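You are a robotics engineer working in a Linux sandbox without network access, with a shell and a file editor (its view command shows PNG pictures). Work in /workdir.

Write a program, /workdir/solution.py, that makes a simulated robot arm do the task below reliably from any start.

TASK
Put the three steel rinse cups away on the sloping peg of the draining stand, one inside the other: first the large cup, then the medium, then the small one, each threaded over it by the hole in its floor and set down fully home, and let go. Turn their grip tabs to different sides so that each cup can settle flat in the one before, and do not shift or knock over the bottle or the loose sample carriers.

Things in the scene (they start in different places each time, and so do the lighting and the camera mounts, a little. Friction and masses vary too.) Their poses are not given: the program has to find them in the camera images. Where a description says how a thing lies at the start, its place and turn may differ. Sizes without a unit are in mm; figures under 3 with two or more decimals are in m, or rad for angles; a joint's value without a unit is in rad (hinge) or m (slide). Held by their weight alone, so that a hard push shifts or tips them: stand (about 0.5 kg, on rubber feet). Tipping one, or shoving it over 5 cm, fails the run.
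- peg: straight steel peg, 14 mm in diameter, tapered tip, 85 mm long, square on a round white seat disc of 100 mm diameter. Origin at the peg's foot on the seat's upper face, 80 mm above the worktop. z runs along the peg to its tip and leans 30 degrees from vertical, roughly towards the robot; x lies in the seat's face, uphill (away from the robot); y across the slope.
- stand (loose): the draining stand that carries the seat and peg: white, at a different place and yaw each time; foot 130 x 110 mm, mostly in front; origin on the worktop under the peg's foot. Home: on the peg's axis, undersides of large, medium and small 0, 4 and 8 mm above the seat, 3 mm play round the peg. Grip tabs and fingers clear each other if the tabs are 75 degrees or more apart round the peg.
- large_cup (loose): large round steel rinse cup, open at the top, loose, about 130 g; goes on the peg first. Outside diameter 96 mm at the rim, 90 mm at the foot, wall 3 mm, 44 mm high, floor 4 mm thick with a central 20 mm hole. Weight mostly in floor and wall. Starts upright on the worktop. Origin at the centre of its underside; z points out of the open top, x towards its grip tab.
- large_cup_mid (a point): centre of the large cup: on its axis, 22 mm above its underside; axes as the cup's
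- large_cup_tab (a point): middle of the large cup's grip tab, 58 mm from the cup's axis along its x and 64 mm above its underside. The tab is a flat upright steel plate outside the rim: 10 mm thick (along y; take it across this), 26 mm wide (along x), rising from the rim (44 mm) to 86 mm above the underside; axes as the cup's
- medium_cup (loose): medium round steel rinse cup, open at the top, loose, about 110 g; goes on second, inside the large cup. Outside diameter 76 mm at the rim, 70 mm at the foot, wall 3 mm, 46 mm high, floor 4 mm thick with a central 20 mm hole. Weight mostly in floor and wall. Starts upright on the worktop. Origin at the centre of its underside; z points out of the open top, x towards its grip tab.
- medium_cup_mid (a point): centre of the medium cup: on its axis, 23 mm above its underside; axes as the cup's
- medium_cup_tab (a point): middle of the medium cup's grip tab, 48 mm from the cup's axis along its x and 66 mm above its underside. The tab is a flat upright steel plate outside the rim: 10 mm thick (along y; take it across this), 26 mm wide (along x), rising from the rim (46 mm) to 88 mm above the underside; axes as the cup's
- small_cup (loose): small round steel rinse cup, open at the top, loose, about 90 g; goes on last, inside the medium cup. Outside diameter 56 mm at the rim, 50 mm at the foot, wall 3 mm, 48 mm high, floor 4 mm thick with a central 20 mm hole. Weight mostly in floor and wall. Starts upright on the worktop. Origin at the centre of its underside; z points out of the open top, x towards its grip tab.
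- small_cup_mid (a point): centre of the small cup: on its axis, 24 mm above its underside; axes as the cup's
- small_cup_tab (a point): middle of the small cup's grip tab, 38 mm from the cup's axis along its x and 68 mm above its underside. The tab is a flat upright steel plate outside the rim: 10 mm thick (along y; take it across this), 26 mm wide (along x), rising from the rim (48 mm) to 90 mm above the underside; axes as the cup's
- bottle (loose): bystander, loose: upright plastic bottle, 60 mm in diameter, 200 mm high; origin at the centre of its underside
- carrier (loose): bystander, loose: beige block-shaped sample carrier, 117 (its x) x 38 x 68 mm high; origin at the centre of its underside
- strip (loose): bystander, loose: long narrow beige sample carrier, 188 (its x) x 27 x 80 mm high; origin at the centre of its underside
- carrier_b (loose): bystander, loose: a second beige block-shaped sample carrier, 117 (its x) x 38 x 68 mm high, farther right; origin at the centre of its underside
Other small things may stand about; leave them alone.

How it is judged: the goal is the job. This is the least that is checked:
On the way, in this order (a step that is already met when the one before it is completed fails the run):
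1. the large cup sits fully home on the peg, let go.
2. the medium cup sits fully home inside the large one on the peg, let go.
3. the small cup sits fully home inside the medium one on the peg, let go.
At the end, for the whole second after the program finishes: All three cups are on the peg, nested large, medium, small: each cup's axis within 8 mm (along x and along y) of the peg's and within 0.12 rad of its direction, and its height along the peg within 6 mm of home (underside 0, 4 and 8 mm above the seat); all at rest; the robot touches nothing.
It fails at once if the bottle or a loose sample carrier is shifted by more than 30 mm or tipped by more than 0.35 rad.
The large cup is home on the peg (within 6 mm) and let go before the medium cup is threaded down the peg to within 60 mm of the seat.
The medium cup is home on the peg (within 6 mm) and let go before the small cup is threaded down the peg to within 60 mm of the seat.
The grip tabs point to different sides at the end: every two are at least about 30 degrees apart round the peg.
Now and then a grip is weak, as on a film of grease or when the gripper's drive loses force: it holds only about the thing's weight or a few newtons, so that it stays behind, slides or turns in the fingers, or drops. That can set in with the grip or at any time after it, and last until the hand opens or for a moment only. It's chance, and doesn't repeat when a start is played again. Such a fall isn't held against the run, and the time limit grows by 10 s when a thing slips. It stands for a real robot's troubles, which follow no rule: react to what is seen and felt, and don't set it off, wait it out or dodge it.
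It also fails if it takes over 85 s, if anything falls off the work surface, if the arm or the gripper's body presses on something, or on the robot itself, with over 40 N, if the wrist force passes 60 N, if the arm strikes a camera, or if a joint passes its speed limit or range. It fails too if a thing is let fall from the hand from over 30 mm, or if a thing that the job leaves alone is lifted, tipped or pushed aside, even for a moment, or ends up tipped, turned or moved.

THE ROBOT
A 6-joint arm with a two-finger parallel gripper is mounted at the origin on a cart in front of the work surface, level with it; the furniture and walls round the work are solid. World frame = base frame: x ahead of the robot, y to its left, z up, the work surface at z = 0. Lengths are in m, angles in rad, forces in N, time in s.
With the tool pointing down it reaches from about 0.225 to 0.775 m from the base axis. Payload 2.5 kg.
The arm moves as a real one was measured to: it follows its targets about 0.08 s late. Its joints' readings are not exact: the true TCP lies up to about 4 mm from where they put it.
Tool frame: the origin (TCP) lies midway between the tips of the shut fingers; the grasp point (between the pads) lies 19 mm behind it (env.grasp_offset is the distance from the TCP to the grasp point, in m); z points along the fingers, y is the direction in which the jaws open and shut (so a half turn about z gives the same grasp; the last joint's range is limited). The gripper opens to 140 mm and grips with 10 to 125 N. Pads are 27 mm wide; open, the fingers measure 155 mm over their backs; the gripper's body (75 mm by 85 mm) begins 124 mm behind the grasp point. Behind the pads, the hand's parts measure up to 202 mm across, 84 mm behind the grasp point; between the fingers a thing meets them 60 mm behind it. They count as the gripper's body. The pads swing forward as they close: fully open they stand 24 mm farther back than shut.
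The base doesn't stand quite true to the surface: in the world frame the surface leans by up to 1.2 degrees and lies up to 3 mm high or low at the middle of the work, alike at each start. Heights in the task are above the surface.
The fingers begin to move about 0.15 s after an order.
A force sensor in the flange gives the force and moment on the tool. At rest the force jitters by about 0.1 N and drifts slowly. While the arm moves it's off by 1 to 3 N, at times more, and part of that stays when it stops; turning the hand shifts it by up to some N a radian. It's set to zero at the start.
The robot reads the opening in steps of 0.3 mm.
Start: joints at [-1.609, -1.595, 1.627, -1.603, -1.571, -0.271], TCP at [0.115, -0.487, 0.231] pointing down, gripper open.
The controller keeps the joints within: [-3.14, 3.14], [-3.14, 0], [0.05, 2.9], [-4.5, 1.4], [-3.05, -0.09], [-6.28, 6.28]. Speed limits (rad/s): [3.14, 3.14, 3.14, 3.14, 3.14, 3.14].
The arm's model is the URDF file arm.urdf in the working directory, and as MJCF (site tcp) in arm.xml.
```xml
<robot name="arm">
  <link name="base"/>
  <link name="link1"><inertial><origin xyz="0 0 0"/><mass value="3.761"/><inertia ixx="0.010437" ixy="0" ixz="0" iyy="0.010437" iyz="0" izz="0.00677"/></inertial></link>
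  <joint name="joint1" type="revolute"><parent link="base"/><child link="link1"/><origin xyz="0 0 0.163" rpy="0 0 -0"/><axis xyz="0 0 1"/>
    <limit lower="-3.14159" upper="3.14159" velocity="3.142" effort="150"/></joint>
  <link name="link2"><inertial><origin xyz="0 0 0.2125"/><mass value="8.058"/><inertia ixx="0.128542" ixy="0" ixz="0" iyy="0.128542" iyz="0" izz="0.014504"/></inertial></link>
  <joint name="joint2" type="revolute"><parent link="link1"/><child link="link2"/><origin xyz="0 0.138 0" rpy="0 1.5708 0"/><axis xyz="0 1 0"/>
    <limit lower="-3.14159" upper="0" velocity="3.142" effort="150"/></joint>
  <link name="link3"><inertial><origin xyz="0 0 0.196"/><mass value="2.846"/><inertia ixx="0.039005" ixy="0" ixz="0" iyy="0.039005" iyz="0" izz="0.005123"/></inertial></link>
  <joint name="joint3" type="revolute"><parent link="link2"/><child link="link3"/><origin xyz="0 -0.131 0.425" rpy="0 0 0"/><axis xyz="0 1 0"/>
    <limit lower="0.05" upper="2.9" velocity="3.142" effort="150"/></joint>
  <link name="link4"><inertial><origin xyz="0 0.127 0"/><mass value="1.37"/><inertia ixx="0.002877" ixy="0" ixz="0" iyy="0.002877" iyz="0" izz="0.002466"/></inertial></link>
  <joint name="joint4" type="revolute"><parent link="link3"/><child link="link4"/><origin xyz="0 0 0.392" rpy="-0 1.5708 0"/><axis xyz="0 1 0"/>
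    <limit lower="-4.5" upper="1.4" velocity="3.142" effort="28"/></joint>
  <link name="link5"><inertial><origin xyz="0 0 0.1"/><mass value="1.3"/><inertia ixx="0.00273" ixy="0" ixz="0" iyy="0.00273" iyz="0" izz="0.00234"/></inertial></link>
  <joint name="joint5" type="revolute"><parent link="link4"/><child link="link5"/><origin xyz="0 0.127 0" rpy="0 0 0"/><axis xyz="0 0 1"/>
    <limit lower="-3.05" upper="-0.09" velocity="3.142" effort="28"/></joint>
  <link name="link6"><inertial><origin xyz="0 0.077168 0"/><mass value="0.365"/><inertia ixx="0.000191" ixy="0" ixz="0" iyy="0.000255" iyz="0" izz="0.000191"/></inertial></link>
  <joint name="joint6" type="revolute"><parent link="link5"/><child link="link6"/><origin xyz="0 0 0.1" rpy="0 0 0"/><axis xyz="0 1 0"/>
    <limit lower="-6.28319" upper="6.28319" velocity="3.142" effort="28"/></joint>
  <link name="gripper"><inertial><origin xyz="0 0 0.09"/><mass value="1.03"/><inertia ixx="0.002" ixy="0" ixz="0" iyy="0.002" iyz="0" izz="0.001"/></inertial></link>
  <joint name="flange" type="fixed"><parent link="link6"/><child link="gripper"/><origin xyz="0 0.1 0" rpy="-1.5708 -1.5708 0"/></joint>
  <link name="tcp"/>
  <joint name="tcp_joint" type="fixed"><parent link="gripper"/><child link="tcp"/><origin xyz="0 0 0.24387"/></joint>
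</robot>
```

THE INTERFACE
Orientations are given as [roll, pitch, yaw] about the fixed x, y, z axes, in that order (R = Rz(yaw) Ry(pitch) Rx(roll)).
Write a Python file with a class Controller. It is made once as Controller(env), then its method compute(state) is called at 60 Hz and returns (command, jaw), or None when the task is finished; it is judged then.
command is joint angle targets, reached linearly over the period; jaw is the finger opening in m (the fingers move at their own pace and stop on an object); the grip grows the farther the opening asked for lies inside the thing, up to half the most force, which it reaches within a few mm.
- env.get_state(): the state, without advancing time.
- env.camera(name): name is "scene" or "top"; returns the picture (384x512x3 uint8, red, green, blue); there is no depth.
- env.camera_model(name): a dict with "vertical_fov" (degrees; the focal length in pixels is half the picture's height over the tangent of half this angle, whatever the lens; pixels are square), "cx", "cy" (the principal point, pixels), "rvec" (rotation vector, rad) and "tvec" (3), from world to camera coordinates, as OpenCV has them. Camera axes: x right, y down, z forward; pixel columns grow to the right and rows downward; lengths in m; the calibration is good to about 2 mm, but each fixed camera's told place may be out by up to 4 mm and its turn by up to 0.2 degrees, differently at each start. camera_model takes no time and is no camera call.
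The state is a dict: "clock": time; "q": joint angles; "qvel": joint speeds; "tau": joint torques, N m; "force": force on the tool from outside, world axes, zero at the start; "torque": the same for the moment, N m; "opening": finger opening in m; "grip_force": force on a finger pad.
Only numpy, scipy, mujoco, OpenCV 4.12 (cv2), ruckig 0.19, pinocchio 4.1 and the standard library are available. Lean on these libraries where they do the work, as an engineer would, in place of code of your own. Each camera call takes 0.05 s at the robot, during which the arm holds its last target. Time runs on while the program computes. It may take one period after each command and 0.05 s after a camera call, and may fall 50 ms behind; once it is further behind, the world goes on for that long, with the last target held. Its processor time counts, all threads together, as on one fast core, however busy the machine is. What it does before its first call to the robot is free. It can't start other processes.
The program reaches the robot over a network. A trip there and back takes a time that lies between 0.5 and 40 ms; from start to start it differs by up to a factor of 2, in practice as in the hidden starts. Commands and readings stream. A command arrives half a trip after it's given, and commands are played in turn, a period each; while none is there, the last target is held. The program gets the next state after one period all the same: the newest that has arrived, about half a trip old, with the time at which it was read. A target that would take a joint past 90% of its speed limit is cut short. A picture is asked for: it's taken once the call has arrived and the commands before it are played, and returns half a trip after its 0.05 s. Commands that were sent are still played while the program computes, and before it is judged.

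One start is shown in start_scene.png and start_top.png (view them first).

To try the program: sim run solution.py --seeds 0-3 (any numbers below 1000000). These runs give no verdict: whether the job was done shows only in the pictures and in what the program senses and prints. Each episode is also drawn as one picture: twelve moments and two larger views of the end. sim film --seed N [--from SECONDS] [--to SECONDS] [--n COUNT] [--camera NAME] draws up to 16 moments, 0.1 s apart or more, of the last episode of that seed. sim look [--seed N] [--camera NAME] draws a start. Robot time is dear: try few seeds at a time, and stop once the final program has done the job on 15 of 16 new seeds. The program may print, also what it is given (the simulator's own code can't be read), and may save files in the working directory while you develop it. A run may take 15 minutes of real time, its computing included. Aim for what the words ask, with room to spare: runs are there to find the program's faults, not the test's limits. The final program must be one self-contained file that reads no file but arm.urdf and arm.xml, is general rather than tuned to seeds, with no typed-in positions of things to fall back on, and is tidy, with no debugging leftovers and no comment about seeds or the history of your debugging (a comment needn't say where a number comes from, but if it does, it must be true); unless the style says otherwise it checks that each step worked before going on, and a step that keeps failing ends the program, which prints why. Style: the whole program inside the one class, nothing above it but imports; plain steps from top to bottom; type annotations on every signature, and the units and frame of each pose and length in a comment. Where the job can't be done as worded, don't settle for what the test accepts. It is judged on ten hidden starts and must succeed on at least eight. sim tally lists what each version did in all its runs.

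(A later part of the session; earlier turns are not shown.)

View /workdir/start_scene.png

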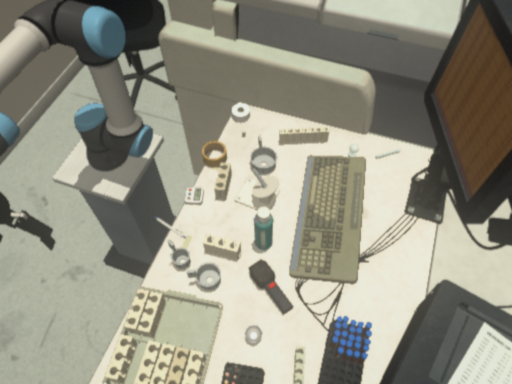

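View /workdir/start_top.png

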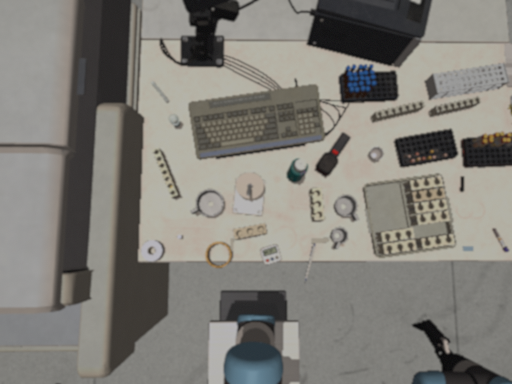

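```bash
cd /workdir && wc -l solution.py && sim tally | tail -30; time sim run solution.py --seeds 200-203
```

```bash
cd /workdir && cat solution.py | head -450
```

```bash
cd /workdir && cat solution.py | tail -n +451
```

```text
862 solution.py
version 1, dev/cap.py: 16 runs, on seeds 0-15; peak wrist force 0 N, highest fall 0 mm, largest shift of a thing to be left alone 0 mm
version 2, dev/run.py: 2 runs, on seeds 0-1; peak wrist force 10 N, highest fall 0 mm, largest shift of a thing to be left alone 0 mm
version 3, dev/run.py: 12 runs, on seeds 2-13; peak wrist force 31 N, highest fall 746 mm, largest shift of a thing to be left alone 0 mm
version 4, dev/run.py: 12 runs, on seeds 9-10,16-25; peak wrist force 9 N, highest fall 0 mm, largest shift of a thing to be left alone 0 mm
version 5, dev/cap.py: 64 runs, on seeds 100-163; peak wrist force 0 N, highest fall 0 mm, largest shift of a thing to be left alone 0 mm
version 6, dev/cap2.py: 5 runs, on seeds 106,111,132,151,154; peak wrist force 3 N, highest fall 0 mm, largest shift of a thing to be left alone 0 mm
version 7, dev/run_slip.py: 2 runs, on seeds 3-4; peak wrist force 6 N, highest fall 127 mm, largest shift of a thing to be left alone 256 mm
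version 8, dev/run_slip.py: 2 runs, on seeds 5-6; peak wrist force 9 N, highest fall 9 mm, largest shift of a thing to be left alone 0 mm
The program as it stands hasn't run.
seed 200: ran (49.1 s, 6.72 s of it while the program computed)
  peaks (forces smoothed over 0.04 s; joint_speed as a share of its limit): {'wrist_N': 6.29, 'joint_speed': 0.75}
  printed:
    The large cup is home at 19.8 s.
    The medium cup is home at 33.3 s.
    The small cup is home at 47.2 s.
seed 201: ran (50.25 s, 7.41 s of it while the program computed)
  peaks (forces smoothed over 0.04 s; joint_speed as a share of its limit): {'wrist_N': 7.9, 'joint_speed': 0.75}
  printed:
    The large cup is home at 19.6 s.
    The medium cup is home at 33.7 s.
    The small cup is home at 48.1 s.
seed 202: ran (52.71 s, 9.0 s of it while the program computed)
  peaks (forces smoothed over 0.04 s; joint_speed as a share of its limit): {'wrist_N': 6.87, 'joint_speed': 0.75}
  printed:
    The large cup is home at 21.7 s.
    The medium cup is home at 36.4 s.
    The small cup is home at 50.6 s.
seed 203: ran (48.4 s, 6.49 s of it while the program computed)
  peaks (forces smoothed over 0.04 s; joint_speed as a share of its limit): {'wrist_N': 10.98, 'joint_speed': 0.75}
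  printed:
    The large cup is home at 19.6 s.
    The medium cup is home at 33.6 s.
    The small cup is home at 46.4 s.
seed 200 drawn, picture: /workdir/pics/film_119_200.png
seed 201 drawn, picture: /workdir/pics/film_119_201.png
seed 202 drawn, picture: /workdir/pics/film_119_202.png
seed 203 drawn, picture: /workdir/pics/film_119_203.png
4 run

real	2m2.531s
user	0m0.038s
sys	0m0.013s
```

```text
from collections import deque
from collections.abc import Generator, Sequence
from itertools import product
from operator import itemgetter
from typing import Any

import cv2
import mujoco
import numpy as np
from scipy import ndimage
from scipy.interpolate import CubicSpline
from scipy.spatial.transform import Rotation


class Controller:
    """Finds things by comparing the pictures with a ray-cast model, then picks, aims and threads.

    Lengths are in m, angles in rad, forces in N, times in s. A pose is a 4x4 matrix in the world
    frame unless a comment names another frame. The "hand" frame is the tool frame turned over:
    origin at the TCP, z up towards the wrist, y along the jaws' travel.
    `seen` holds one pose per camera for each thing, so the cameras' own errors stay in it and
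    cancel when the held cup is compared with the peg.
    """

    PERIOD = 1 / 60  # s
    CAMERAS = ("top", "scene")
    # Rim radius (m), wall height (m), underside above the seat when home (m),
    # and the tab's turn round the peg away from downhill (rad).
    CUPS = {"large": (0.048, 0.044, 0.000, 0.0),
            "medium": (0.038, 0.046, 0.004, -1.45),
            "small": (0.028, 0.048, 0.008, 1.45)}
    PEG_LENGTH = 0.085  # m, along the peg from the seat
    HOVER = 0.108  # m, along the peg from the seat to the underside of the cup being aimed
    TRAVEL = 0.275  # m, world z of the TCP at which a held cup clears the bottle
    PARTITION = 0.41  # m, world y of the face of the fixed partition on the left
    GAP = 0.036  # m, jaw opening round a tab
    # Sideways offsets (m, cup frame) for successive tries at the peg's tip.
    NUDGES = ((0, 0), (0, 0), (0.004, 0.004), (-0.004, -0.004), (0.004, -0.004), (-0.004, 0.004))
    # World places (m) of the TCP where the arm hides nothing from the cameras.
    LOOKOUTS = ((0.23, -0.21, 0.25), (0.32, 0.0, 0.25), (0.25, 0.19, 0.25))
    # Usual brightness of the drawn layers, as a share of the lit worktop's. For each part: its
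    # ambient light, its direct light, then what some components of its normal add.
    SHADING = np.float32([0.6, 0.4,  # worktop
                          0.58, 0.4,  # seat
                          0.42, 0.4, 0.18,  # foot
                          0.42, 0.4, 0.18,  # foot's rim
                          0.5, 0.3,  # screws
                          0.34, 0.32, 0.15,  # other steel things
                          0.34, 0.32, 0, 0, 0.15])  # the thing's own steel
    TRIES = 4

    def __init__(self, env: Any) -> None:
        cv2.setNumThreads(1)
        self.env = env
        self.arm = mujoco.MjModel.from_xml_path("arm.xml")
        self.arm_data = mujoco.MjData(self.arm)
        self.peg = self.pose([0, 0, 0.08], [0, -np.pi / 6, 0])  # peg in the stand's frame
        self.build_scene()
        # Candidate places on the worktop within reach: world x, y, z in m.
        x, y = np.meshgrid(np.arange(0.33, 0.75, 0.003), np.arange(-0.45, 0.40, 0.003), indexing="ij")
        self.grid = np.stack([x, y, 0 * x], -1)
        self.cameras = [self.read_camera_model(name) for name in self.CAMERAS]
        self.seen: dict[str, np.ndarray] = {}
        self.light = np.zeros(2)  # world dx/dz, dy/dz towards the lamp
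        self.lookout = self.LOOKOUTS[1]
        self.misses: list[np.ndarray] = []  # world x, y (m) where the jaws shut on nothing
        self.level = 0.0  # m, how much too high the two cameras together place things
        self.state = env.get_state()
        self.wrenches = deque([np.zeros(6)], maxlen=10)  # latest forces (N) and moments (N m), world axes
        self.rest = np.zeros(6)  # the same when the hand last stood still, touching nothing
        self.q = np.array(self.state["q"], float)  # rad, joint targets
        self.jaw = self.GAP
        self.flip = self.pose([0, 0, 0], [np.pi, 0, 0])  # hand in the tool frame
        if self.hand(self.q)[0, 0] < 0:
            self.flip = self.pose([0, 0, 0], [0, np.pi, 0])
        self.script = self.job()

    def compute(self, state: dict[str, Any]) -> tuple[np.ndarray, float] | None:
        self.state = state
        self.wrenches.append(np.r_[state["force"], state["torque"]])
        try:
            next(self.script)
        except StopIteration:
            return None
        except RuntimeError as reason:
            print(f"Stopped: {reason}")
            return None
        return self.q.copy(), self.jaw

    # ------------------------------------------------------------------ the job

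    def job(self) -> Generator[None, None, None]:
        views = yield from self.sweep()
        self.survey(views)
        yield from self.wait(0.1)
        for name in self.CUPS:
            yield from self.put_away(name)
            print(f"The {name} cup is home at {self.state['clock']:.1f} s.")

    def sweep(self) -> Generator[None, None, list[list[np.ndarray]]]:
        """Pictures from where the arm is and from each lookout, so the arm's shadow falls differently."""
        views = [self.take_pictures()]
        for place in self.LOOKOUTS:
            yield from self.move([self.pose(place)])
            views.append(self.take_pictures())
        return views

    def survey(self, views: list[list[np.ndarray]]) -> None:
        """Find everything in the brightest of the views, and the lookout that shades the stand least."""
        self.use_brightest(views)
        self.find_bottle()
        self.find_stand()
        # Plain cases first, so that a doubtful cup cannot take another's place.
        for name in [name for name in self.CUPS if not self.search_cup(name, 1, 0.75)]:
            self.find_cup(name)
        # With everything drawn, a neighbour or a shadow no longer passes for a tab.
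        if min(self.likeness(name, self.seen[name], self.light) for name in ("stand", *self.CUPS)) < 0.78:
            for name in self.CUPS:
                self.refine(name, self.seen[name], [], (1, 1), with_light=True)
                self.seen[name] = self.find_tab(name, self.seen[name])
        # The worktop is within 3 mm of z = 0, so most of a height common to all is camera error.
        self.level = 0.85 * np.mean([self.seen[name][:, 2, 3] for name in ("stand", *self.CUPS)])
        window = self.window(0, "stand", self.seen["stand"][0])
        brightness = np.array([view[0][window].mean() for view in views[1:]])
        self.lookout = self.LOOKOUTS[np.argmax(brightness * [1, 1.02, 1])]  # the middle one is the nearest

    def put_away(self, name: str) -> Generator[None, None, None]:
        """Pick, thread, let go and check one cup; if it is not home, find it and start again."""
        if self.quality(name, self.seen[name]) < 0.5:  # shifted since the survey, or only in the arm's shadow
            self.search_cup(name, 2, 0.7)
        for _ in range(self.TRIES):
            backdrop = self.find_backdrop()
            start = self.on_worktop(name)  # cup in the world frame
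            grip = self.choose_grip(name, start)  # hand in the cup's frame
            gripped = yield from self.pick(name, start @ grip)
            seated = gripped and (yield from self.deliver(name, start, grip, backdrop))
            yield from self.let_go()
            yield from self.stand_back()
            if self.is_home(name):
                return
            if self.search_cup(name, 1, 0.75):
                continue
            self.use_brightest((yield from self.sweep()))
            if self.is_home(name):
                return
            if not seated:
                self.find_cup(name)
            elif not self.search_cup(name, 2, 0.7):
                print(f"The {name} cup was felt to seat and is nowhere else, but the pictures do not confirm it.")
                self.seen[name] = self.as_seen(self.on_peg(name, self.CUPS[name][2]))
                return
        raise RuntimeError(f"the {name} cup is not home after {self.TRIES} tries")

    def choose_grip(self, name: str, cup: np.ndarray) -> np.ndarray:
        """Hand in the cup's frame: on the tab, leaning as little as clears bottle and partition."""
        radius, height = self.CUPS[name][:2]
        options = []
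        for roll, pitch in product(np.radians(np.arange(-10, 11, 2)), np.radians([-10, 0, 10])):
            # The TCP goes to the middle of the tab's width, 10 mm above the rim.
            grip = self.pose([radius + 0.010, 0, height + 0.010], [roll, pitch, np.pi])
            options.append((min(self.room(cup @ grip), 0.012) - 0.03 * abs(roll) - 0.015 * abs(pitch), grip))
        return max(options, key=itemgetter(0))[1]

    def room(self, hand: np.ndarray) -> float:
        """Gap (m) between the part-open hand at a world pose and the bottle or the partition."""
        outline = np.array([[x * i, y * j, z, 1] for x, y, z in (  # m, hand frame
            (0.015, 0.030, 0.03), (0.020, 0.052, 0.10), (0.020, 0.062, 0.14), (0.020, 0.068, 0.19),
            (0.038, 0.043, 0.145)) for i in (-1, 1) for j in np.linspace(-1, 1, 5)])
        points = outline @ hand.T
        to_bottle = np.linalg.norm(points[:, :2] - self.seen["bottle"][0, :2, 3], axis=1) - 0.03
        return min(to_bottle[points[:, 2] < 0.215].min(initial=1), self.PARTITION - points[:, 1].max())

    def pick(self, name: str, grasp: np.ndarray) -> Generator[None, None, bool]:
        """Come down on the tab at the world hand pose `grasp` and grip it; True if the grip is firm."""
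        self.jaw = self.GAP
        yield from self.move([self.at_height(self.hand(self.q), 0.24), self.at_height(grasp, 0.24),
                              self.shifted(grasp, [0, 0, 0.045])])
        yield from self.settle()
        if not (yield from self.slide(np.array([0, 0, -0.045]), 0.05, 6.0)):
            print(f"The fingers met something on the way down to the {name} cup.")
            return False
        yield from self.wait(0.1)
        self.jaw = 0.0
        yield from self.wait(0.5)
        if not self.firm():
            print(f"The {name} cup's tab is not firmly gripped.")
            if not self.holding():
                self.misses.append(grasp[:2, 3])
            return False
        return True

    def deliver(self, name: str, start: np.ndarray, grip: np.ndarray,
                backdrop: list[np.ndarray]) -> Generator[None, None, bool]:
        """Bring the held cup home on the peg (True), or back to its world pose `start` if that fails."""
        held = grip  # hand in the cup's frame, as last measured
        yield from self.carry(self.on_peg(name, self.HOVER) @ grip)
        for attempt, nudge in enumerate(self.NUDGES):
            yield from self.wait(0.25)
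            if not self.holding():
                break
            held, quality = self.aim(name, grip, backdrop, attempt > 0)
            slip = self.coordinates(np.linalg.inv(grip) @ held)  # m and rad, hand frame
            yield from self.wait(0.1)
            if quality < 0.45 or abs(slip[4]) > 0.3 or slip[2] > 0.02 or not self.firm():
                print(f"The {name} cup is not held securely; setting it down to grip it again.")
                break
            if (yield from self.thread(name, self.pose([*nudge, 0]) @ held)):
                return True
        if self.holding():
            yield from self.put_back(start, grip, held)
        else:
            print(f"The {name} cup has slipped out of the fingers.")
        return False

    def carry(self, goal: np.ndarray) -> Generator[None, None, None]:
        """Lift, cross on the robot's side of the bottle and come down at the world hand pose `goal`."""
        up, over = self.at_height(self.hand(self.q), self.TRAVEL), self.at_height(goal, self.TRAVEL)
        route = [up, over, goal]  # world poses of the hand
        bottle = self.seen["bottle"][0, :3, 3]  # m, world frame
        share = (bottle[1] - up[1, 3]) / (over[1, 3] - up[1, 3] + 1e-9)
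        if 0.1 < share < 0.9:
            via = self.coordinates(up) * (1 - share) + self.coordinates(over) * share
            if abs(via[0] + 0.03 - bottle[0]) < 0.11:
                via[0] = bottle[0] - 0.14  # m, world x
                route.insert(1, self.pose(via[:3], via[3:]))
        yield from self.move(route)

    def aim(self, name: str, grip: np.ndarray, backdrop: list[np.ndarray], bumped: bool) -> tuple[np.ndarray, float]:
        """Measure the held cup against the peg: the hand in the cup's frame, and the fit's quality."""
        hand = self.hand(self.state["q"])
        self.use_pictures(self.take_pictures())
        self.seen["hand"] = self.as_seen(hand)
        pivot = self.pose([0, 0, self.env.grasp_offset])  # between the pads, in the hand frame
        # The pads let the cup turn about the hand's y and slide along its x and z, m.
        slides = np.mgrid[-0.018:0.018:19j, -0.008:0.008:9j, -0.028:0.014:22j].reshape(3, 1, -1).T @ hand[:3, :3].T
        guesses = []
        for turn in np.radians([0, -10, *range(10, 81, 10)]):
            poses = self.as_seen(hand @ pivot @ self.pose([0, 0, 0], [0, turn, 0]) @ np.linalg.inv(grip @ pivot))
            score = sum(self.correlate(camera, name, pose, pose[:3, 3] + slides) for camera, pose in enumerate(poses))
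            guesses.append((score.max() - 0.2 * abs(turn), self.shifted(poses, slides[score.argmax(), 0])))
        guesses = [poses for _, poses in sorted(guesses, key=itemgetter(0), reverse=True)[:4]]
        guesses.insert(1, self.as_seen(hand @ np.linalg.inv(grip)))
        plain, self.backdrop, options = self.backdrop, backdrop, []
        for poses in guesses:
            options.append(self.refine(name, poses, [1], (1, 1, 1, 1)))
            if options[-1][1] > 0.72:
                break
        poses, quality = self.refine(name, max(options, key=itemgetter(1))[0], [1], (2, 2))
        self.seen[name], self.backdrop = poses, plain
        if bumped:
            self.follow_stand()
        del self.seen["hand"]
        return np.linalg.inv(self.from_seen(poses)) @ hand, quality

    def thread(self, name: str, grip: np.ndarray) -> Generator[None, None, bool]:
        """Lower the cup along the peg by feel, `grip` being the hand in the cup's frame.

        True if it is down; otherwise it is drawn off the peg again.
        """
        home = self.CUPS[name][2]
        hover = self.on_peg(name, self.HOVER) @ grip  # hand in the world frame
        axis = (self.on_worktop("stand") @ self.peg)[:3, 2]
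        # From the force sensor in the flange to the cup's hole, m in world axes.
        lever = self.on_peg(name, self.HOVER)[:3, 3] - (hover @ [0, 0, 0.244, 1])[:3]
        yield from self.move([hover])
        yield from self.settle()
        height = self.HOVER  # m along the peg, of the cup's underside
        # Height to reach (m along the peg), speed (m/s) and the resistance that stops it (N).
        for goal, speed, limit in ((self.PEG_LENGTH - 0.012, 0.025, 4.0), (home + 0.008, 0.04, 5.0),
                                   (home - 0.008, 0.01, 3.0)):
            free = yield from self.slide(axis * (goal - height), speed, limit, lever)
            height = self.HOVER + (self.hand(self.q) - hover)[:3, 3] @ axis
            if not free:
                break
        if height < home + 0.015:
            return True
        print(f"The {name} cup stopped {1000 * (height - home):.0f} mm short of home.")
        free = yield from self.slide(axis * (self.HOVER - height), 0.04, 12.0, lever)
        if self.holding() and not free:
            raise RuntimeError(f"the {name} cup is jammed on the peg")
        return False

    def put_back(self, start: np.ndarray, grip: np.ndarray, held: np.ndarray) -> Generator[None, None, None]:
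        """Set a cup down at the world pose `start`; `grip` and `held` are the hand in its frame before and now."""
        # Lean the hand to undo as much of the cup's turn (rad, about the hand's y) as there is room for.
        turn = self.coordinates(np.linalg.inv(grip) @ held)[4]
        for lean in np.linspace(np.clip(turn, -0.5, 0.2), 0, 4):
            goal = start @ grip @ self.pose([0, 0, 0], [0, lean, 0])
            if self.room(goal) > 0.01:
                break
        yield from self.carry(self.shifted(goal, [0, 0, 0.08]))
        yield from self.settle()
        yield from self.slide(np.array([0, 0, -0.08]), 0.035, 5.0)

    def let_go(self) -> Generator[None, None, None]:
        """Open to 28 mm and back off 70 mm along the hand's z."""
        self.jaw = max(self.jaw, 0.028)
        yield from self.wait(0.5)
        yield from self.move([self.hand(self.q) @ self.pose([0, 0, 0.07])])

    def stand_back(self) -> Generator[None, None, None]:
        """Take the arm out of both cameras' way and take new pictures."""
        yield from self.move([self.at_height(self.hand(self.q), 0.24), self.pose(self.lookout)])
        yield from self.wait(0.1)
        self.use_pictures(self.take_pictures())

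    def is_home(self, name: str) -> bool:
        """Whether the pictures show the cup home on the peg. Measures the stand anew as well."""
        self.seen.pop(name, None)
        poses, quality = self.refine(name, self.as_seen(self.on_peg(name, self.CUPS[name][2])), [2])
        if quality > 0.2:
            self.seen[name] = poses
        self.follow_stand()
        home = self.on_peg(name, self.CUPS[name][2])  # cup in the world frame
        error = (np.linalg.inv(home) @ self.from_seen(poses))[:3, 3]  # m, cup frame
        if quality > 0.2 and np.abs(error[:2]).max() < 0.009 and error[2] < 0.006:
            return True
        self.seen.pop(name, None)
        return False

    # ------------------------------------------------------------------ poses

    @staticmethod
    def pose(position: Sequence[float], angles: Sequence[float] = (0, 0, 0)) -> np.ndarray:
        """Pose from a position (m) and roll, pitch, yaw (rad)."""
        matrix = np.eye(4)
        matrix[:3, :3] = Rotation.from_euler("xyz", angles).as_matrix()
        matrix[:3, 3] = position
        return matrix

    @staticmethod
    def coordinates(pose: np.ndarray) -> np.ndarray:
        """Position (m) and roll, pitch, yaw (rad) of a pose."""
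        return np.r_[pose[:3, 3], Rotation.from_matrix(pose[:3, :3]).as_euler("xyz")]

    def shifted(self, pose: np.ndarray, offset: Sequence[float]) -> np.ndarray:
        """The pose moved by `offset` (m, world axes)."""
        return self.pose(offset) @ pose

    def at_height(self, pose: np.ndarray, z: float) -> np.ndarray:
        """The pose raised to at least world height `z` (m)."""
        return self.shifted(pose, [0, 0, max(z - pose[2, 3], 0)])

    def on_worktop(self, name: str) -> np.ndarray:
        """World pose of a thing on the worktop, whose height is known better than it is seen."""
        pose = self.seen[name][0].copy()
        pose[2, 3] = self.seen[name][:, 2, 3].mean() - self.level
        across, eyes = self.sight_lines(self.seen[name][:, :3, 3])
        target = sum(a @ eye for a, eye in zip(across, eyes)) - sum(across)[:, 2] * pose[2, 3]
        pose[:2, 3] = np.linalg.solve(sum(across)[:2, :2], target[:2])
        return pose

    def on_peg(self, name: str, height: float) -> np.ndarray:
        """World pose of a cup on the peg's axis, its underside `height` (m) above the seat."""
        return self.on_worktop("stand") @ self.peg @ self.pose([0, 0, height], [0, 0, np.pi + self.CUPS[name][3]])

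    def as_seen(self, pose: np.ndarray) -> np.ndarray:
        """Where each camera shows a world pose that is near the stand."""
        return self.seen["stand"] @ np.linalg.inv(self.on_worktop("stand")) @ pose

    def from_seen(self, poses: np.ndarray) -> np.ndarray:
        """World pose of a thing that the cameras show near the stand."""
        return (self.on_worktop("stand") @ np.linalg.inv(self.seen["stand"]) @ poses).mean(0)

    # ------------------------------------------------------------------ motion

    def hand(self, q: np.ndarray) -> np.ndarray:
        """World pose of the hand at joint angles `q`."""
        self.arm_data.qpos[:] = q
        mujoco.mj_kinematics(self.arm, self.arm_data)
        tool = np.eye(4)
        tool[:3, :3] = self.arm_data.site_xmat[0].reshape(3, 3)
        tool[:3, 3] = self.arm_data.site_xpos[0]
        return tool @ self.flip

    def joints(self, goal: np.ndarray, q: np.ndarray) -> np.ndarray:
        """Joint angles near `q` that put the hand at the world pose `goal`."""
        jacobian = np.zeros((6, 6))
        for _ in range(30):
            now = self.hand(q)
            error = np.r_[goal[:3, 3] - now[:3, 3], cv2.Rodrigues(goal[:3, :3] @ now[:3, :3].T)[0].ravel()]
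            if np.abs(error).max() < 2e-5:
                return q
            mujoco.mj_comPos(self.arm, self.arm_data)
            mujoco.mj_jacSite(self.arm, self.arm_data, jacobian[:3], jacobian[3:], 0)
            step = np.linalg.solve(jacobian.T @ jacobian + 1e-5 * np.eye(6), jacobian.T @ error)
            q = np.clip(q + np.clip(step, -0.3, 0.3), *(self.arm.jnt_range + [0.03, -0.03]).T)
        raise RuntimeError(f"the arm cannot reach {goal[:3, 3].round(3)}")

    def move(self, route: list[np.ndarray]) -> Generator[None, None, None]:
        """Take the hand through world poses in straight minimum-jerk legs with rounded corners."""
        points = np.array([self.coordinates(pose) for pose in (self.hand(self.q), *route)])
        legs = np.diff(points, axis=0)
        length, turn = np.linalg.norm(legs[:, :3], axis=1), np.linalg.norm(legs[:, 3:], axis=1)
        spans = np.max([np.sqrt(length * 2.6), length * 2.6, np.sqrt(turn * 0.7), turn * 0.8], 0) + 0.02  # s
        starts = np.r_[0, np.cumsum(spans[:-1] - 0.3 * np.minimum(spans[:-1], spans[1:]))]
        times = np.linspace(0, starts[-1] + spans[-1], 12 * len(legs) + 1)
        phase = np.clip((times[:, None] - starts) / spans, 0, 1)
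        knots = [self.q]
        for point in (points[0] + (phase**3 * (10 - 15 * phase + 6 * phase**2)) @ legs)[1:]:
            knots.append(self.joints(self.pose(point[:3], point[3:]), knots[-1]))
        path = CubicSpline(times, knots, bc_type="clamped")
        stretch = max(1.0, np.abs(path(times, 1)).max() / 2.4)  # keeps the joints under 2.4 rad/s
        for time in np.linspace(0, times[-1], int(times[-1] * stretch / self.PERIOD) + 2)[1:]:
            self.q = path(time)
            yield

    def slide(self, way: np.ndarray, speed: float, limit: float,
              lever: np.ndarray | None = None) -> Generator[None, None, bool]:
        """Move the hand by `way` (m, world axes) at `speed` (m/s).

        Stops and returns False if it is resisted by `limit` (N) or loses what it grips. With a
        `lever` (m, world axes, from the flange), it gives way to side forces that act at its end.
        """
        start, length = self.hand(self.q), np.linalg.norm(way)
        along, aside = way / length, np.zeros(3)
        for travel in np.linspace(0, length, int(length / speed / self.PERIOD) + 2)[1:]:
            self.q = self.joints(self.shifted(start, along * travel + aside), self.q)
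            yield
            load = (self.wrenches[-1] + self.wrenches[-2]) / 2 - self.rest
            if -load[:3] @ along > limit or (self.jaw == 0 and not self.holding()):
                reached = (self.hand(self.state["q"]) - start)[:3, 3] @ along
                self.q = self.joints(self.shifted(start, along * min(reached, travel) + aside), self.q)
                return False
            if lever is not None and -load[:3] @ along < 2.0:
                push = np.cross(load[3:], lever) / (lever @ lever)  # N; the moment shows it far better than the force
                push -= along * (push @ along)
                size = np.linalg.norm(push) + 1e-9
                aside += push / size * np.clip(0.015 * (size - 0.3), 0, 0.012) * self.PERIOD
        return True

    def settle(self) -> Generator[None, None, None]:
        """Stand still and note the force sensor's reading."""
        yield from self.wait(0.35)
        self.rest = np.mean(self.wrenches, 0)

    def wait(self, seconds: float) -> Generator[None, None, None]:
        for _ in range(round(seconds / self.PERIOD)):
            yield

    def holding(self) -> bool:
        """Whether the shut jaws stand a tab's thickness apart."""
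        return 0.004 < self.state["opening"] < 0.014

    def firm(self) -> bool:
        return self.holding() and self.state["grip_force"] > 30

    # ------------------------------------------------------------------ finding things

    def take_pictures(self) -> list[np.ndarray]:
```

```text
        return [self.env.camera(name).astype(np.float32) for name in self.CAMERAS]

    def use_brightest(self, views: list[list[np.ndarray]]) -> None:
        """Work from the brightest value each pixel has in the views, which leaves out the arm's shadow."""
        evened = [[picture * (np.median(first) / np.median(picture)) for picture, first in zip(view, views[0])]
                  for view in views]
        self.use_pictures(list(np.max(evened, 0)))

    def use_pictures(self, pictures: list[np.ndarray]) -> None:
        """Work from these pictures; mark what is too dark or coloured for cup or stand, and broad dark ground."""
        self.colour, self.grey, self.foreign, self.backdrop = pictures, [], [], []
        for camera, picture in enumerate(pictures):
            worktop = np.percentile(self.sample(camera, picture, self.grid[::4, ::4]), 75, axis=(0, 1))
            red, green, blue = np.moveaxis(picture / worktop.astype(np.float32), -1, 0)
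            tint = np.hypot(red - green, blue - green) / (green + 0.1)
            self.grey.append(cv2.cvtColor(picture, cv2.COLOR_RGB2GRAY))
            self.foreign.append(np.clip(np.maximum(12 * (tint - 0.16), 15 * (0.3 - green)), 0, 1))
            self.backdrop.append(np.minimum(cv2.morphologyEx(green, cv2.MORPH_CLOSE, np.ones((37, 37))), 1))

    def find_bottle(self) -> None:
        """The bottle is the upright blue-green column."""
        score = 0
        for camera, picture in enumerate(self.colour):
            red, green, blue = np.moveaxis(picture, -1, 0)
            tint = cv2.GaussianBlur(np.clip((np.minimum(green, blue) - red) / (green + 20), 0, 0.3), (0, 0), 4)
            score += sum(self.sample(camera, tint, self.grid + [0, 0, z]) for z in np.arange(0.02, 0.15, 0.03))
        self.seen["bottle"] = np.array([self.pose(self.grid[self.peaks(score, 1)[0]])] * 2)

    def find_stand(self) -> None:
        """Fit the stand and the light's direction together, starting from the likeliest pegs."""
        lights = [slope * np.array([np.cos(a), np.sin(a)])
                  for slope, count in ((0, 1), (0.2, 6), (0.45, 10), (0.75, 14), (1.15, 18))
                  for a in np.arange(count) * 2 * np.pi / count]
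        options = []
        for guess in self.guess_stands():
            self.light = np.zeros(2)
            poses, _ = self.refine("stand", np.array([guess] * 2), [2], (1, 1))
            self.light = lights[np.argmax([self.likeness("stand", poses, light) for light in lights])]
            turns = [poses @ self.pose([0, 0, 0], [0, 0, yaw]) for yaw in np.radians(np.arange(-24, 25, 4))]
            poses = turns[np.argmax([self.likeness("stand", turned, self.light) for turned in turns])]
            poses, _ = self.refine("stand", poses, [2], (1, 1, 1, 1), with_light=True)
            options.append((self.likeness("stand", poses, self.light), poses, self.light))
            if options[-1][0] > 0.65:
                break
        likeness, poses, self.light = max(options, key=itemgetter(0))
        if likeness < 0.4:
            raise RuntimeError("the stand is not to be seen")
        self.seen["stand"], _ = self.refine("stand", poses, [2], (2, 2), with_light=True)

    def guess_stands(self) -> list[np.ndarray]:
        """World poses of the stand at which both pictures show a darker or other-coloured bar on an even disc."""
        yaws = np.radians(np.arange(-40, 41, 10))
        # Points on the seat and on the peg's axis, m in the stand's frame.
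        on_seat = [self.peg @ [r * np.cos(a), r * np.sin(a), 0, 1]
                   for r in (0.018, 0.034) for a in np.arange(10) * np.pi / 5]
        on_peg = [self.peg @ [0, 0, height, 1] for height in np.arange(0.005, 0.07, 0.015)]
        score = np.ones((len(yaws), *self.grid.shape[:2]))
        for camera, grey in enumerate(self.grey):
            hue = np.log(cv2.GaussianBlur(self.colour[camera], (0, 0), 0.7) + 5)
            picture = np.dstack([grey, hue - hue.mean(-1, keepdims=True)])
            seat = np.array([self.sample(camera, picture, self.grid + point[:3]) for point in on_seat])
            shade, tint = np.median(seat[..., 0], 0), seat[:10, ..., 1:].mean(0)
            white = np.percentile(shade, 75)
            shade_spread = np.abs(seat[..., 0] - shade).mean(0) + 0.03 * white + np.maximum(0.5 * white - shade, 0)
            tint_spread = np.linalg.norm(seat[:10, ..., 1:] - tint, axis=-1).mean(0) + 0.01
            for layer, yaw in zip(score, yaws):
                turn = self.pose([0, 0, 0], [0, 0, yaw])
                bar = np.array([self.sample(camera, picture, self.grid + (turn @ point)[:3]) for point in on_peg])
                mean, spread = bar.mean(0), bar.std(0)
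                darker = np.maximum(shade - mean[..., 0], 0) / (shade_spread + spread[..., 0] / 2)
                other = np.linalg.norm(mean[..., 1:] - tint, axis=-1)
                other /= tint_spread + np.linalg.norm(spread[..., 1:], axis=-1)
                layer *= 0.5 + ndimage.maximum_filter(darker + other, 5)
        cells = self.peaks(self.free_places(ndimage.gaussian_filter(score.max(0), 1), "stand", 0.07), 4)
        return [self.pose(self.grid[cell], [0, 0, yaws[score[:, cell[0], cell[1]].argmax()]]) for cell in cells]

    def follow_stand(self) -> None:
        """Take a new fit of the stand if it has plainly been shifted."""
        before = self.seen["stand"]
        poses, quality = self.refine("stand", before, [], (1, 1, 2))
        if np.linalg.norm(poses - before) > 0.002 and quality > max(self.quality("stand", before) + 0.05, 0.6):
            self.seen["stand"] = poses

    def find_cup(self, name: str) -> None:
        if not self.search_cup(name, 5, 0.55):
            raise RuntimeError(f"the {name} cup is not to be seen upright on the worktop")

    def search_cup(self, name: str, count: int, needed: float) -> bool:
        """Match a tabless cup all over the worktop and fit the `count` best places; True if one scores `needed`."""
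        score = np.zeros((2, *self.grid.shape[:2]), np.float32)
        others, self.seen = self.seen, {}
        for rows, columns, camera in product(np.array_split(range(score.shape[1]), 2),
                                             np.array_split(range(score.shape[2]), 5), range(2)):
            tile = self.grid[np.ix_(rows, columns)]
            score[camera][np.ix_(rows, columns)] = self.correlate(
                camera, name, self.pose(tile.mean((0, 1))), tile, tabs=False)
        self.seen = others
        score = ndimage.gaussian_filter(ndimage.maximum_filter(score, (1, 3, 3)).mean(0), 0.7)
        score -= ndimage.uniform_filter(self.sample(1, self.foreign[1], self.grid + [0, 0, 0.02]), 21)
        options = []
        for cell in self.peaks(self.free_places(score, name, self.CUPS[name][0] + 0.028), count):
            poses, _ = self.refine(name, np.array([self.pose(self.grid[cell])] * 2), [], (1, 1, 1))
            poses = self.find_tab(name, poses)
            # On the worktop it is level with the stand, and the cameras differ about both alike (m).
            top, scene = (poses - self.seen["stand"])[:, :3, 3]
            astray = max(np.linalg.norm([*(top - scene), top[2]]) - 0.007, 0)
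            missed = sum(np.linalg.norm(poses[0, :2, 3] - miss) < self.CUPS[name][0] + 0.025 for miss in self.misses)
            fit = (2 * self.likeness(name, poses, self.light) + self.quality(name, poses)) / 3
            options.append((fit - 15 * astray - 0.1 * missed, poses))
            if options[-1][0] > 0.7:
                break
        likeness, poses = max(options, key=itemgetter(0))
        if likeness >= needed:
            self.seen[name] = poses
        return likeness >= needed

    def free_places(self, score: np.ndarray, name: str, gap: float) -> np.ndarray:
        """The grid's score, struck out beyond reach and within `gap` (m) of the other known things."""
        free = np.linalg.norm(self.grid, axis=-1) < 0.8
        for other, poses in self.seen.items():
            if other != name:
                free &= np.linalg.norm((self.grid - poses[0, :3, 3])[..., :2], axis=-1) > gap
        return np.where(free, score, -1)

    def find_tab(self, name: str, poses: np.ndarray) -> np.ndarray:
        """Turn a cup about its axis to where it fits best; a close call goes to the robot's side."""
        yaws = np.arange(24) * np.pi / 12
        turns = [self.pose([0, 0, 0], [0, 0, yaw]) for yaw in yaws]
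        poses = np.array([self.pose(pose[:3, 3]) for pose in poses])
        costs = 250.0 * (np.cos(yaws) > -0.2)
        # World x, y (m) of the tab at each turn; it cannot be where the jaws have shut on nothing.
        tabs = poses[0, :2, 3] + (self.CUPS[name][0] + 0.01) * np.c_[np.cos(yaws), np.sin(yaws)]
        for miss in self.misses:
            costs[np.linalg.norm(tabs - miss, axis=1) < 0.02] += 1000
        for camera, pose in enumerate(poses):
            window = self.window(camera, name, pose @ self.pose([-0.012, 0, 0]), 4)
            picture = self.grey[camera][window]
            bare = self.render(camera, name, pose, self.light, window, 1, tabs=False, backdrop=False)
            region = self.region(bare)
            gains = self.fit_shading(bare[region], picture[region])[0]
            patches = cv2.medianBlur(self.grey[camera].clip(0, 255).astype(np.uint8), 13)[window]
            for index, turn in enumerate(turns):
                layers = self.render(camera, name, pose @ turn, self.light, window, 1, backdrop=False)
                # Behind the cup is either plain worktop or some broad patch of another shade.
                grounds = [layers[..., 2:4] @ gains[:2], layers[..., 2] * patches]
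                misfit = (picture - layers[..., 4:] @ gains[2:] - grounds) / (0.05 * picture.max())
                plain, other = np.log1p(misfit**2)
                costs[index] += np.minimum(plain, other + 0.2)[bare[..., 1] < 0.05].sum()
        return self.refine(name, poses @ turns[costs.argmin()], [2])[0]

    def find_backdrop(self) -> list[np.ndarray]:
        """Per camera, how much brighter than drawn each pixel round the stand is: the undrawn clutter."""
        backdrop = []
        for camera, pose in enumerate(self.seen["stand"]):
            window = self.window(camera, "stand", pose @ self.pose([-0.04, 0, 0.1]), 16)
            drawn = self.render(camera, "stand", pose, self.light, window, 2)[..., 2:] @ self.SHADING
            ratio = self.grey[camera][window] / (drawn + 0.01)
            backdrop.append(self.backdrop[camera].copy())
            backdrop[-1][window] *= ratio / np.percentile(ratio, 70)
        return backdrop

    def correlate(self, camera: int, name: str, pose: np.ndarray, places: np.ndarray,
                  tabs: bool = True) -> np.ndarray:
        """Correlation of the picture with the thing drawn at `pose` and moved to each world place."""
        window = self.window(camera, name, pose)
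        layers = self.render(camera, name, pose, self.light, window, 1, tabs, backdrop=False)
        corners = self.project(camera, places) - self.project(camera, pose[:3, 3]) + [window[1].start, window[0].start]
        low = np.maximum(corners.min((0, 1)).astype(int) - 2, 0)
        high = corners.max((0, 1)).astype(int) + 3 + len(layers)
        score = cv2.matchTemplate(self.grey[camera][low[1]:high[1], low[0]:high[0]], layers[..., 2:] @ self.SHADING,
                                  cv2.TM_CCOEFF_NORMED, mask=self.region(layers).astype(np.float32))
        score = np.nan_to_num(score, posinf=0, neginf=0)
        return cv2.remap(score, (corners - low).astype(np.float32), None, cv2.INTER_LINEAR)

    def refine(self, name: str, poses: np.ndarray, axes: list[int], samplings: Sequence[int] = (1, 1, 2, 2),
               with_light: bool = False) -> tuple[np.ndarray, float]:
        """Gauss-Newton fit of a thing's place in each picture and of its turn about its own `axes`.

        Takes one step for each entry of `samplings` (rays per pixel width). Returns the pose for
        each camera and the fit's quality.
        """
        unit = 0.06  # rad of turn, or slope of the light, per unit of step
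        extra = len(axes) + 2 * with_light
        for sampling in samplings:
            normal, gradient, pixel_moves = 1e-3 * np.eye(4 + extra), np.zeros(4 + extra), []
            for camera, pose in enumerate(poses):
                matrix, eye = self.cameras[camera]
                moves = np.linalg.inv(matrix).T[:2] * (matrix[2] @ (pose[:3, 3] - eye))  # m per pixel, world axes
                pixel_moves.append(moves)
                trials = [(self.shifted(pose, move / sampling), self.light) for move in moves]
                trials += [(pose @ self.pose([0, 0, 0], unit * np.eye(3)[axis]), self.light) for axis in axes]
                trials += [(pose, self.light + unit * change) for change in np.eye(2) if with_light]
                window = self.window(camera, name, pose)
                layers = self.render(camera, name, pose, self.light, window, sampling)
                region = self.region(layers)
                picture, basis = self.grey[camera][window][region], layers[region][:, 2:]
                gains, weights = self.fit_shading(layers[region], picture)
                slopes = np.stack([(self.render(camera, name, *trial, window, sampling)[region][:, 2:] - basis) @ gains
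                                   for trial in trials], -1)
                slopes[:, :2] *= sampling
                slopes -= basis @ self.regress(basis, slopes, weights)
                index = np.r_[2 * camera, 2 * camera + 1, 4:4 + extra]
                normal[np.ix_(index, index)] += slopes.T * weights @ slopes
                gradient[index] += slopes.T * weights @ (picture - basis @ gains)
            step = np.clip(np.linalg.solve(normal, gradient), -1.5, 1.5)
            turn = np.zeros(3)
            turn[axes] = unit * step[4:4 + len(axes)]
            poses = poses @ self.pose([0, 0, 0], turn)
            shifts = [step[:2] @ pixel_moves[0], step[2:4] @ pixel_moves[1]]  # m, world axes
            poses[:, :3, 3] = self.triangulate(poses[:, :3, 3] + shifts)
            if with_light:
                self.light = self.light + unit * step[-2:]
        return poses, self.quality(name, poses)

    def likeness(self, name: str, poses: np.ndarray, light: np.ndarray) -> float:
        """How well the pictures round a thing agree with its drawing, both shaded as usual and refitted; up to 1."""
        total = 0.0
        for camera, pose in enumerate(poses):
            window = self.window(camera, name, pose)
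            layers = self.render(camera, name, pose, light, window, 1, backdrop=False)
            region = self.region(layers)
            if name in self.CUPS:  # a tab may stand out against the dark beyond the worktop's edge
                region &= (self.backdrop[camera][window] > 0.7) | (layers[..., 0] > 0.9)
            if region.sum() > 100:
                picture, drawn = self.grey[camera][window][region], layers[region]
                contrast = np.log1p(((picture - np.median(picture)) / (0.05 * picture.max())) ** 2).mean()
                total += 1 + np.log(self.fit_shading(drawn, picture)[1]).mean() / (contrast + 0.05)
                usual = drawn[:, 2:] @ self.SHADING
                spread = np.cov(picture / picture.mean(), usual / usual.mean())
                total += 2 * spread[0, 1] / spread.trace()  # a correlation that also asks for equal contrast
                total -= 2 * np.average(self.foreign[camera][window][region], weights=drawn[:, 0] + 1e-6)
        return total / 4

    def quality(self, name: str, poses: np.ndarray) -> float:
        """Share of the misfit round a thing that goes away when it is drawn there; up to 1."""
        misfit = np.zeros(2)  # without the thing, with it
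        for camera, pose in enumerate(poses):
            window = self.window(camera, name, pose)
            drawings = [self.render(camera, name, pose, self.light, window, 1, present=present)
                        for present in (False, True)]
            region = self.region(drawings[1])
            for index, layers in enumerate(drawings):
                agreement = self.fit_shading(layers[region], self.grey[camera][window][region])[1]
                misfit[index] += (20 - np.log(agreement).sum()) / (20 + region.sum())  # a few pixels prove nothing
        return 1 - misfit[1] / misfit[0]

    def fit_shading(self, layers: np.ndarray, picture: np.ndarray) -> tuple[np.ndarray, np.ndarray]:
        """Brightness of each layer by robust regression, and how well each pixel agrees (0 to 1)."""
        basis = layers[:, 2:]
        usual = basis @ self.SHADING
        white = np.percentile(picture / (usual + 0.01), 65) if len(picture) else 1.0
        weights = 1 / (1 + ((picture / white - usual) / 0.2) ** 2) ** 2
        for _ in range(3):
            gains = white * self.SHADING + self.regress(basis, picture - white * usual, weights)
            weights = 1 / (1 + ((picture - basis @ gains) / (0.05 * white)) ** 2)
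        return gains, weights

    @staticmethod
    def regress(basis: np.ndarray, values: np.ndarray, weights: np.ndarray) -> np.ndarray:
        """Weighted ridge regression."""
        weighted = basis.T * weights.astype(float)
        return np.linalg.solve(weighted @ basis + 0.3 * np.eye(len(weighted)), weighted @ values)

    @staticmethod
    def region(layers: np.ndarray) -> np.ndarray:
        """Pixels on or just round the drawn thing that neither the bottle nor the hand hides."""
        near = cv2.dilate(layers[..., 0], cv2.getStructuringElement(cv2.MORPH_ELLIPSE, (7, 7)))
        return (near > 0.5) & (layers[..., 1] < 0.05)

    @staticmethod
    def peaks(score: np.ndarray, count: int) -> list[tuple[int, int]]:
        cells = np.argwhere(score == ndimage.maximum_filter(score, 15))
        return [tuple(cell) for cell in cells[np.argsort(-score[tuple(cells.T)])[:count]]]

    # ------------------------------------------------------------------ cameras and the drawn scene

    def read_camera_model(self, name: str) -> tuple[np.ndarray, np.ndarray]:
        """Matrix from world directions to homogeneous pixels, and the camera's world place (m)."""
        model = self.env.camera_model(name)
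        rotation = cv2.Rodrigues(np.asarray(model["rvec"], float))[0]
        focal = 192 / np.tan(np.radians(model["vertical_fov"]) / 2)
        lens = np.array([[focal, 0, model["cx"]], [0, focal, model["cy"]], [0, 0, 1]])
        return lens @ rotation, -rotation.T @ model["tvec"]

    def project(self, camera: int, points: np.ndarray) -> np.ndarray:
        """Pixel column and row of world points (m)."""
        matrix, eye = self.cameras[camera]
        pixels = (points - eye) @ matrix.T
        return pixels[..., :2] / pixels[..., 2:]

    def sample(self, camera: int, picture: np.ndarray, points: np.ndarray) -> np.ndarray:
        return cv2.remap(picture, self.project(camera, points).astype(np.float32), None, cv2.INTER_LINEAR)

    def sight_lines(self, points: np.ndarray) -> tuple[list[np.ndarray], list[np.ndarray]]:
        """For each camera's world point (m): the projector across its line of sight, and the camera's place."""
        eyes = [eye for _, eye in self.cameras]
        return [np.eye(3) - np.outer(ray, ray) / (ray @ ray) for ray in points - eyes], eyes

    def triangulate(self, points: np.ndarray) -> np.ndarray:
        """Slide each camera's world point (m) along its line of sight to where the lines pass closest."""
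        across, eyes = self.sight_lines(points)
        middle = np.linalg.solve(sum(across), sum(a @ eye for a, eye in zip(across, eyes)))
        return np.array([middle - a @ (middle - eye) for a, eye in zip(across, eyes)])

    def window(self, camera: int, name: str, pose: np.ndarray, margin: int = 2) -> tuple[slice, slice]:
        """Square of pixel rows and columns that holds a thing."""
        # A ball round the thing: centre in its own frame and radius, m.
        centre, radius = [-0.02, 0, 0.06], 0.108
        if name in self.CUPS:
            centre, radius = [0.012, 0, 0.038], self.CUPS[name][0] + 0.038
        point = (pose @ [*centre, 1])[:3]
        matrix, eye = self.cameras[camera]
        half = int(radius * np.linalg.norm(np.cross(matrix[0], matrix[2])) / (matrix[2] @ (point - eye))) + margin
        column, row = np.clip(self.project(camera, point).round().astype(int), half, [511 - half, 383 - half])
        return slice(row - half, row + half + 1), slice(column - half, column + half + 1)

    def build_scene(self) -> None:
        """Shapes for ray casting; sizes and places in m, in each thing's own frame."""
        spec = mujoco.MjSpec()
        bodies = {name: spec.worldbody.add_body(name=name, mocap=True)
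                  for name in ("worktop", "stand", "bottle", "hand", *self.CUPS)}
        box, cylinder = {"type": mujoco.mjtGeom.mjGEOM_BOX}, {"type": mujoco.mjtGeom.mjGEOM_CYLINDER}
        lean = Rotation.from_matrix(self.peg[:3, :3]).as_quat(scalar_first=True)
        peg = self.lathe(spec, "peg", [(0.001, 0), (0.007, 0), (0.007, 0.067), (0.0025, 0.085), (0.001, 0.085)], 10)
        seat = (self.peg @ [0, 0, -0.002, 1])[:3]
        shapes = [("worktop", "worktop", dict(box, size=[0.6, 0.6, 0.01], pos=[0, 0, -0.0102])),
                  ("stand", "peg", dict(peg, pos=self.peg[:3, 3], quat=lean)),
                  ("stand", "seat", dict(cylinder, size=[0.05, 0.002, 0], pos=seat, quat=lean)),
                  ("stand", "rim", dict(box, size=[0.0655, 0.0555, 0.002], pos=[-0.03, 0, 0.0055])),
                  ("stand", "foot", dict(box, size=[0.063, 0.053, 0.001], pos=[-0.03, 0, 0.007])),
                  *[("stand", "screw", dict(cylinder, size=[0.0035, 0.001, 0], pos=[x, y, 0.008]))
                    for x, y in product((-0.082, 0.022), (-0.042, 0.042))],
                  ("stand", "foot", dict(box, size=[0.015, 0.024, 0.028], pos=[0.006, 0, 0.033])),
                  ("bottle", "blind", dict(cylinder, size=[0.03, 0.08, 0], pos=[0, 0, 0.08])),
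                  ("bottle", "blind", dict(cylinder, size=[0.02, 0.02, 0], pos=[0, 0, 0.18])),
                  ("hand", "blind", dict(box, size=[0.016, 0.018, 0.04], pos=[0, 0, 0.038])),
                  ("hand", "blind", dict(box, size=[0.02, 0.04, 0.03], pos=[0, 0, 0.1])),
                  ("hand", "blind", dict(box, size=[0.02, 0.06, 0.04], pos=[0, 0, 0.16])),
                  ("hand", "blind", dict(cylinder, size=[0.043, 0.12, 0], pos=[0, 0, 0.265]))]
        for name, (radius, height, _, _) in self.CUPS.items():
            profile = [(0.01, 0), (radius - 0.003, 0), (radius, height), (radius - 0.003, height),
                       (radius - 0.006, 0.004), (0.01, 0.004)]
            tab = dict(box, size=[0.013, 0.005, 0.021], pos=[radius + 0.01, 0, height + 0.021], group=1)
            shapes += [(name, name, self.lathe(spec, name, profile, 20)), (name, name, tab)]
        for body, _, shape in shapes:
            bodies[body].add_geom(contype=0, conaffinity=0, **shape)
        self.scene = spec.compile()
        self.scene_data = mujoco.MjData(self.scene)
        # By geom number, which follows the order of the bodies; the last entry is for rays that hit nothing.
        self.body_of = np.array([shape[0] for shape in shapes] + ["worktop"])
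        self.part_of = np.array([shape[1] for shape in shapes] + ["worktop"])

    @staticmethod
    def lathe(spec: mujoco.MjSpec, name: str, profile: list[tuple[float, float]], sides: int) -> dict[str, Any]:
        """Add the mesh made by turning a closed (radius, z) profile in m about z."""
        swell = 1 + np.pi**2 / (3 * sides**2)  # gives the polygon the circle's mean radius
        vertices = [[swell * r * np.cos(a), swell * r * np.sin(a), z]
                    for r, z in profile for a in np.arange(sides) * 2 * np.pi / sides]
        a = np.arange(len(vertices)).reshape(-1, sides)
        b, c, d = np.roll(a, -1, 1), np.roll(a, (-1, -1), (0, 1)), np.roll(a, -1, 0)
        spec.add_mesh(name=name, uservert=np.ravel(vertices), userface=np.stack([a, b, c, a, c, d], -1).ravel())
        return {"type": mujoco.mjtGeom.mjGEOM_MESH, "meshname": name}

    def cast(self, origin: np.ndarray, rays: np.ndarray, tabs: bool) -> tuple[np.ndarray, np.ndarray, np.ndarray]:
        """Geom hit, distance in ray lengths and world normal, for rays from a world point (m)."""
        geoms, reach, normals = np.zeros(len(rays), np.int32), np.zeros(len(rays)), np.zeros(rays.size)
        mujoco.mj_multiRay(self.scene, self.scene_data, origin, rays.ravel(), np.uint8([1, tabs, 0, 0, 0, 0]),
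                           True, -1, geoms, reach, normals, len(rays), 50.0)
        return geoms, reach, normals.reshape(-1, 3)

    def render(self, camera: int, name: str, pose: np.ndarray, light: np.ndarray, window: tuple[slice, slice],
               sampling: int, tabs: bool = True, present: bool = True, backdrop: bool = True) -> np.ndarray:
        """Draw a thing at a world pose among the others, as layers blurred like the pictures.

        Layer 0 covers the thing and layer 1 the bottle and the hand; the picture is close to a
        weighted sum of the rest (see SHADING).
        """
        placed = {other: poses[camera] for other, poses in self.seen.items()} | {name: pose}
        placed["worktop"] = self.pose((pose if pose[2, 3] < 0.03 else placed["stand"])[:3, 3])
        if not present:
            del placed[name]
        self.scene_data.mocap_pos[:] = [0, 0, -5]
        for body, matrix in placed.items():
            index = self.scene.body(body).mocapid[0]
            self.scene_data.mocap_pos[index] = matrix[:3, 3]
            mujoco.mju_mat2Quat(self.scene_data.mocap_quat[index], matrix[:3, :3].ravel())
        mujoco.mj_kinematics(self.scene, self.scene_data)
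        mujoco.mj_comPos(self.scene, self.scene_data)

        matrix, eye = self.cameras[camera]
        rows, columns = np.meshgrid(*[(np.arange(side.start * sampling, side.stop * sampling) + 0.5) / sampling - 0.5
                                      for side in window], indexing="ij")
        rays = np.stack([columns, rows, np.ones_like(rows)], -1).reshape(-1, 3) @ np.linalg.inv(matrix).T
        geoms, reach, normals = self.cast(eye, rays, tabs)
        towards = np.r_[light, 1] / np.hypot(np.linalg.norm(light), 1)
        lamp = pose[:3, 3] + 10 * towards
        lit = self.cast(lamp, eye + rays * reach[:, None] - lamp, tabs)[1] > 1 - 5e-5
        sun = np.maximum(normals @ towards, 0) * lit

        own, steel = self.body_of == name, np.isin(self.part_of, ["peg", *self.CUPS])
        layers = [own[geoms], (self.part_of == "blind")[geoms]]
        for part, axes in ((self.part_of == "worktop", []), (self.part_of == "seat", []), (self.part_of == "foot", [2]),
                           (self.part_of == "rim", [2]), (self.part_of == "screw", []),
                           (steel & ~own, [2]), (steel & own, [0, 1, 2])):
            cover = part[geoms]
            layers += [cover, cover * sun, *(cover * normals[:, axis] for axis in axes)]
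        size = len(rows) // sampling
        image = np.stack(layers, -1, dtype=np.float32).reshape(size, sampling, size, sampling, -1).mean((1, 3))
        image = cv2.GaussianBlur(image, (0, 0), 0.9)
        if backdrop:
            image[..., 2:-5] *= self.backdrop[camera][window][..., None]  # all but the thing's own steel
        return image
```

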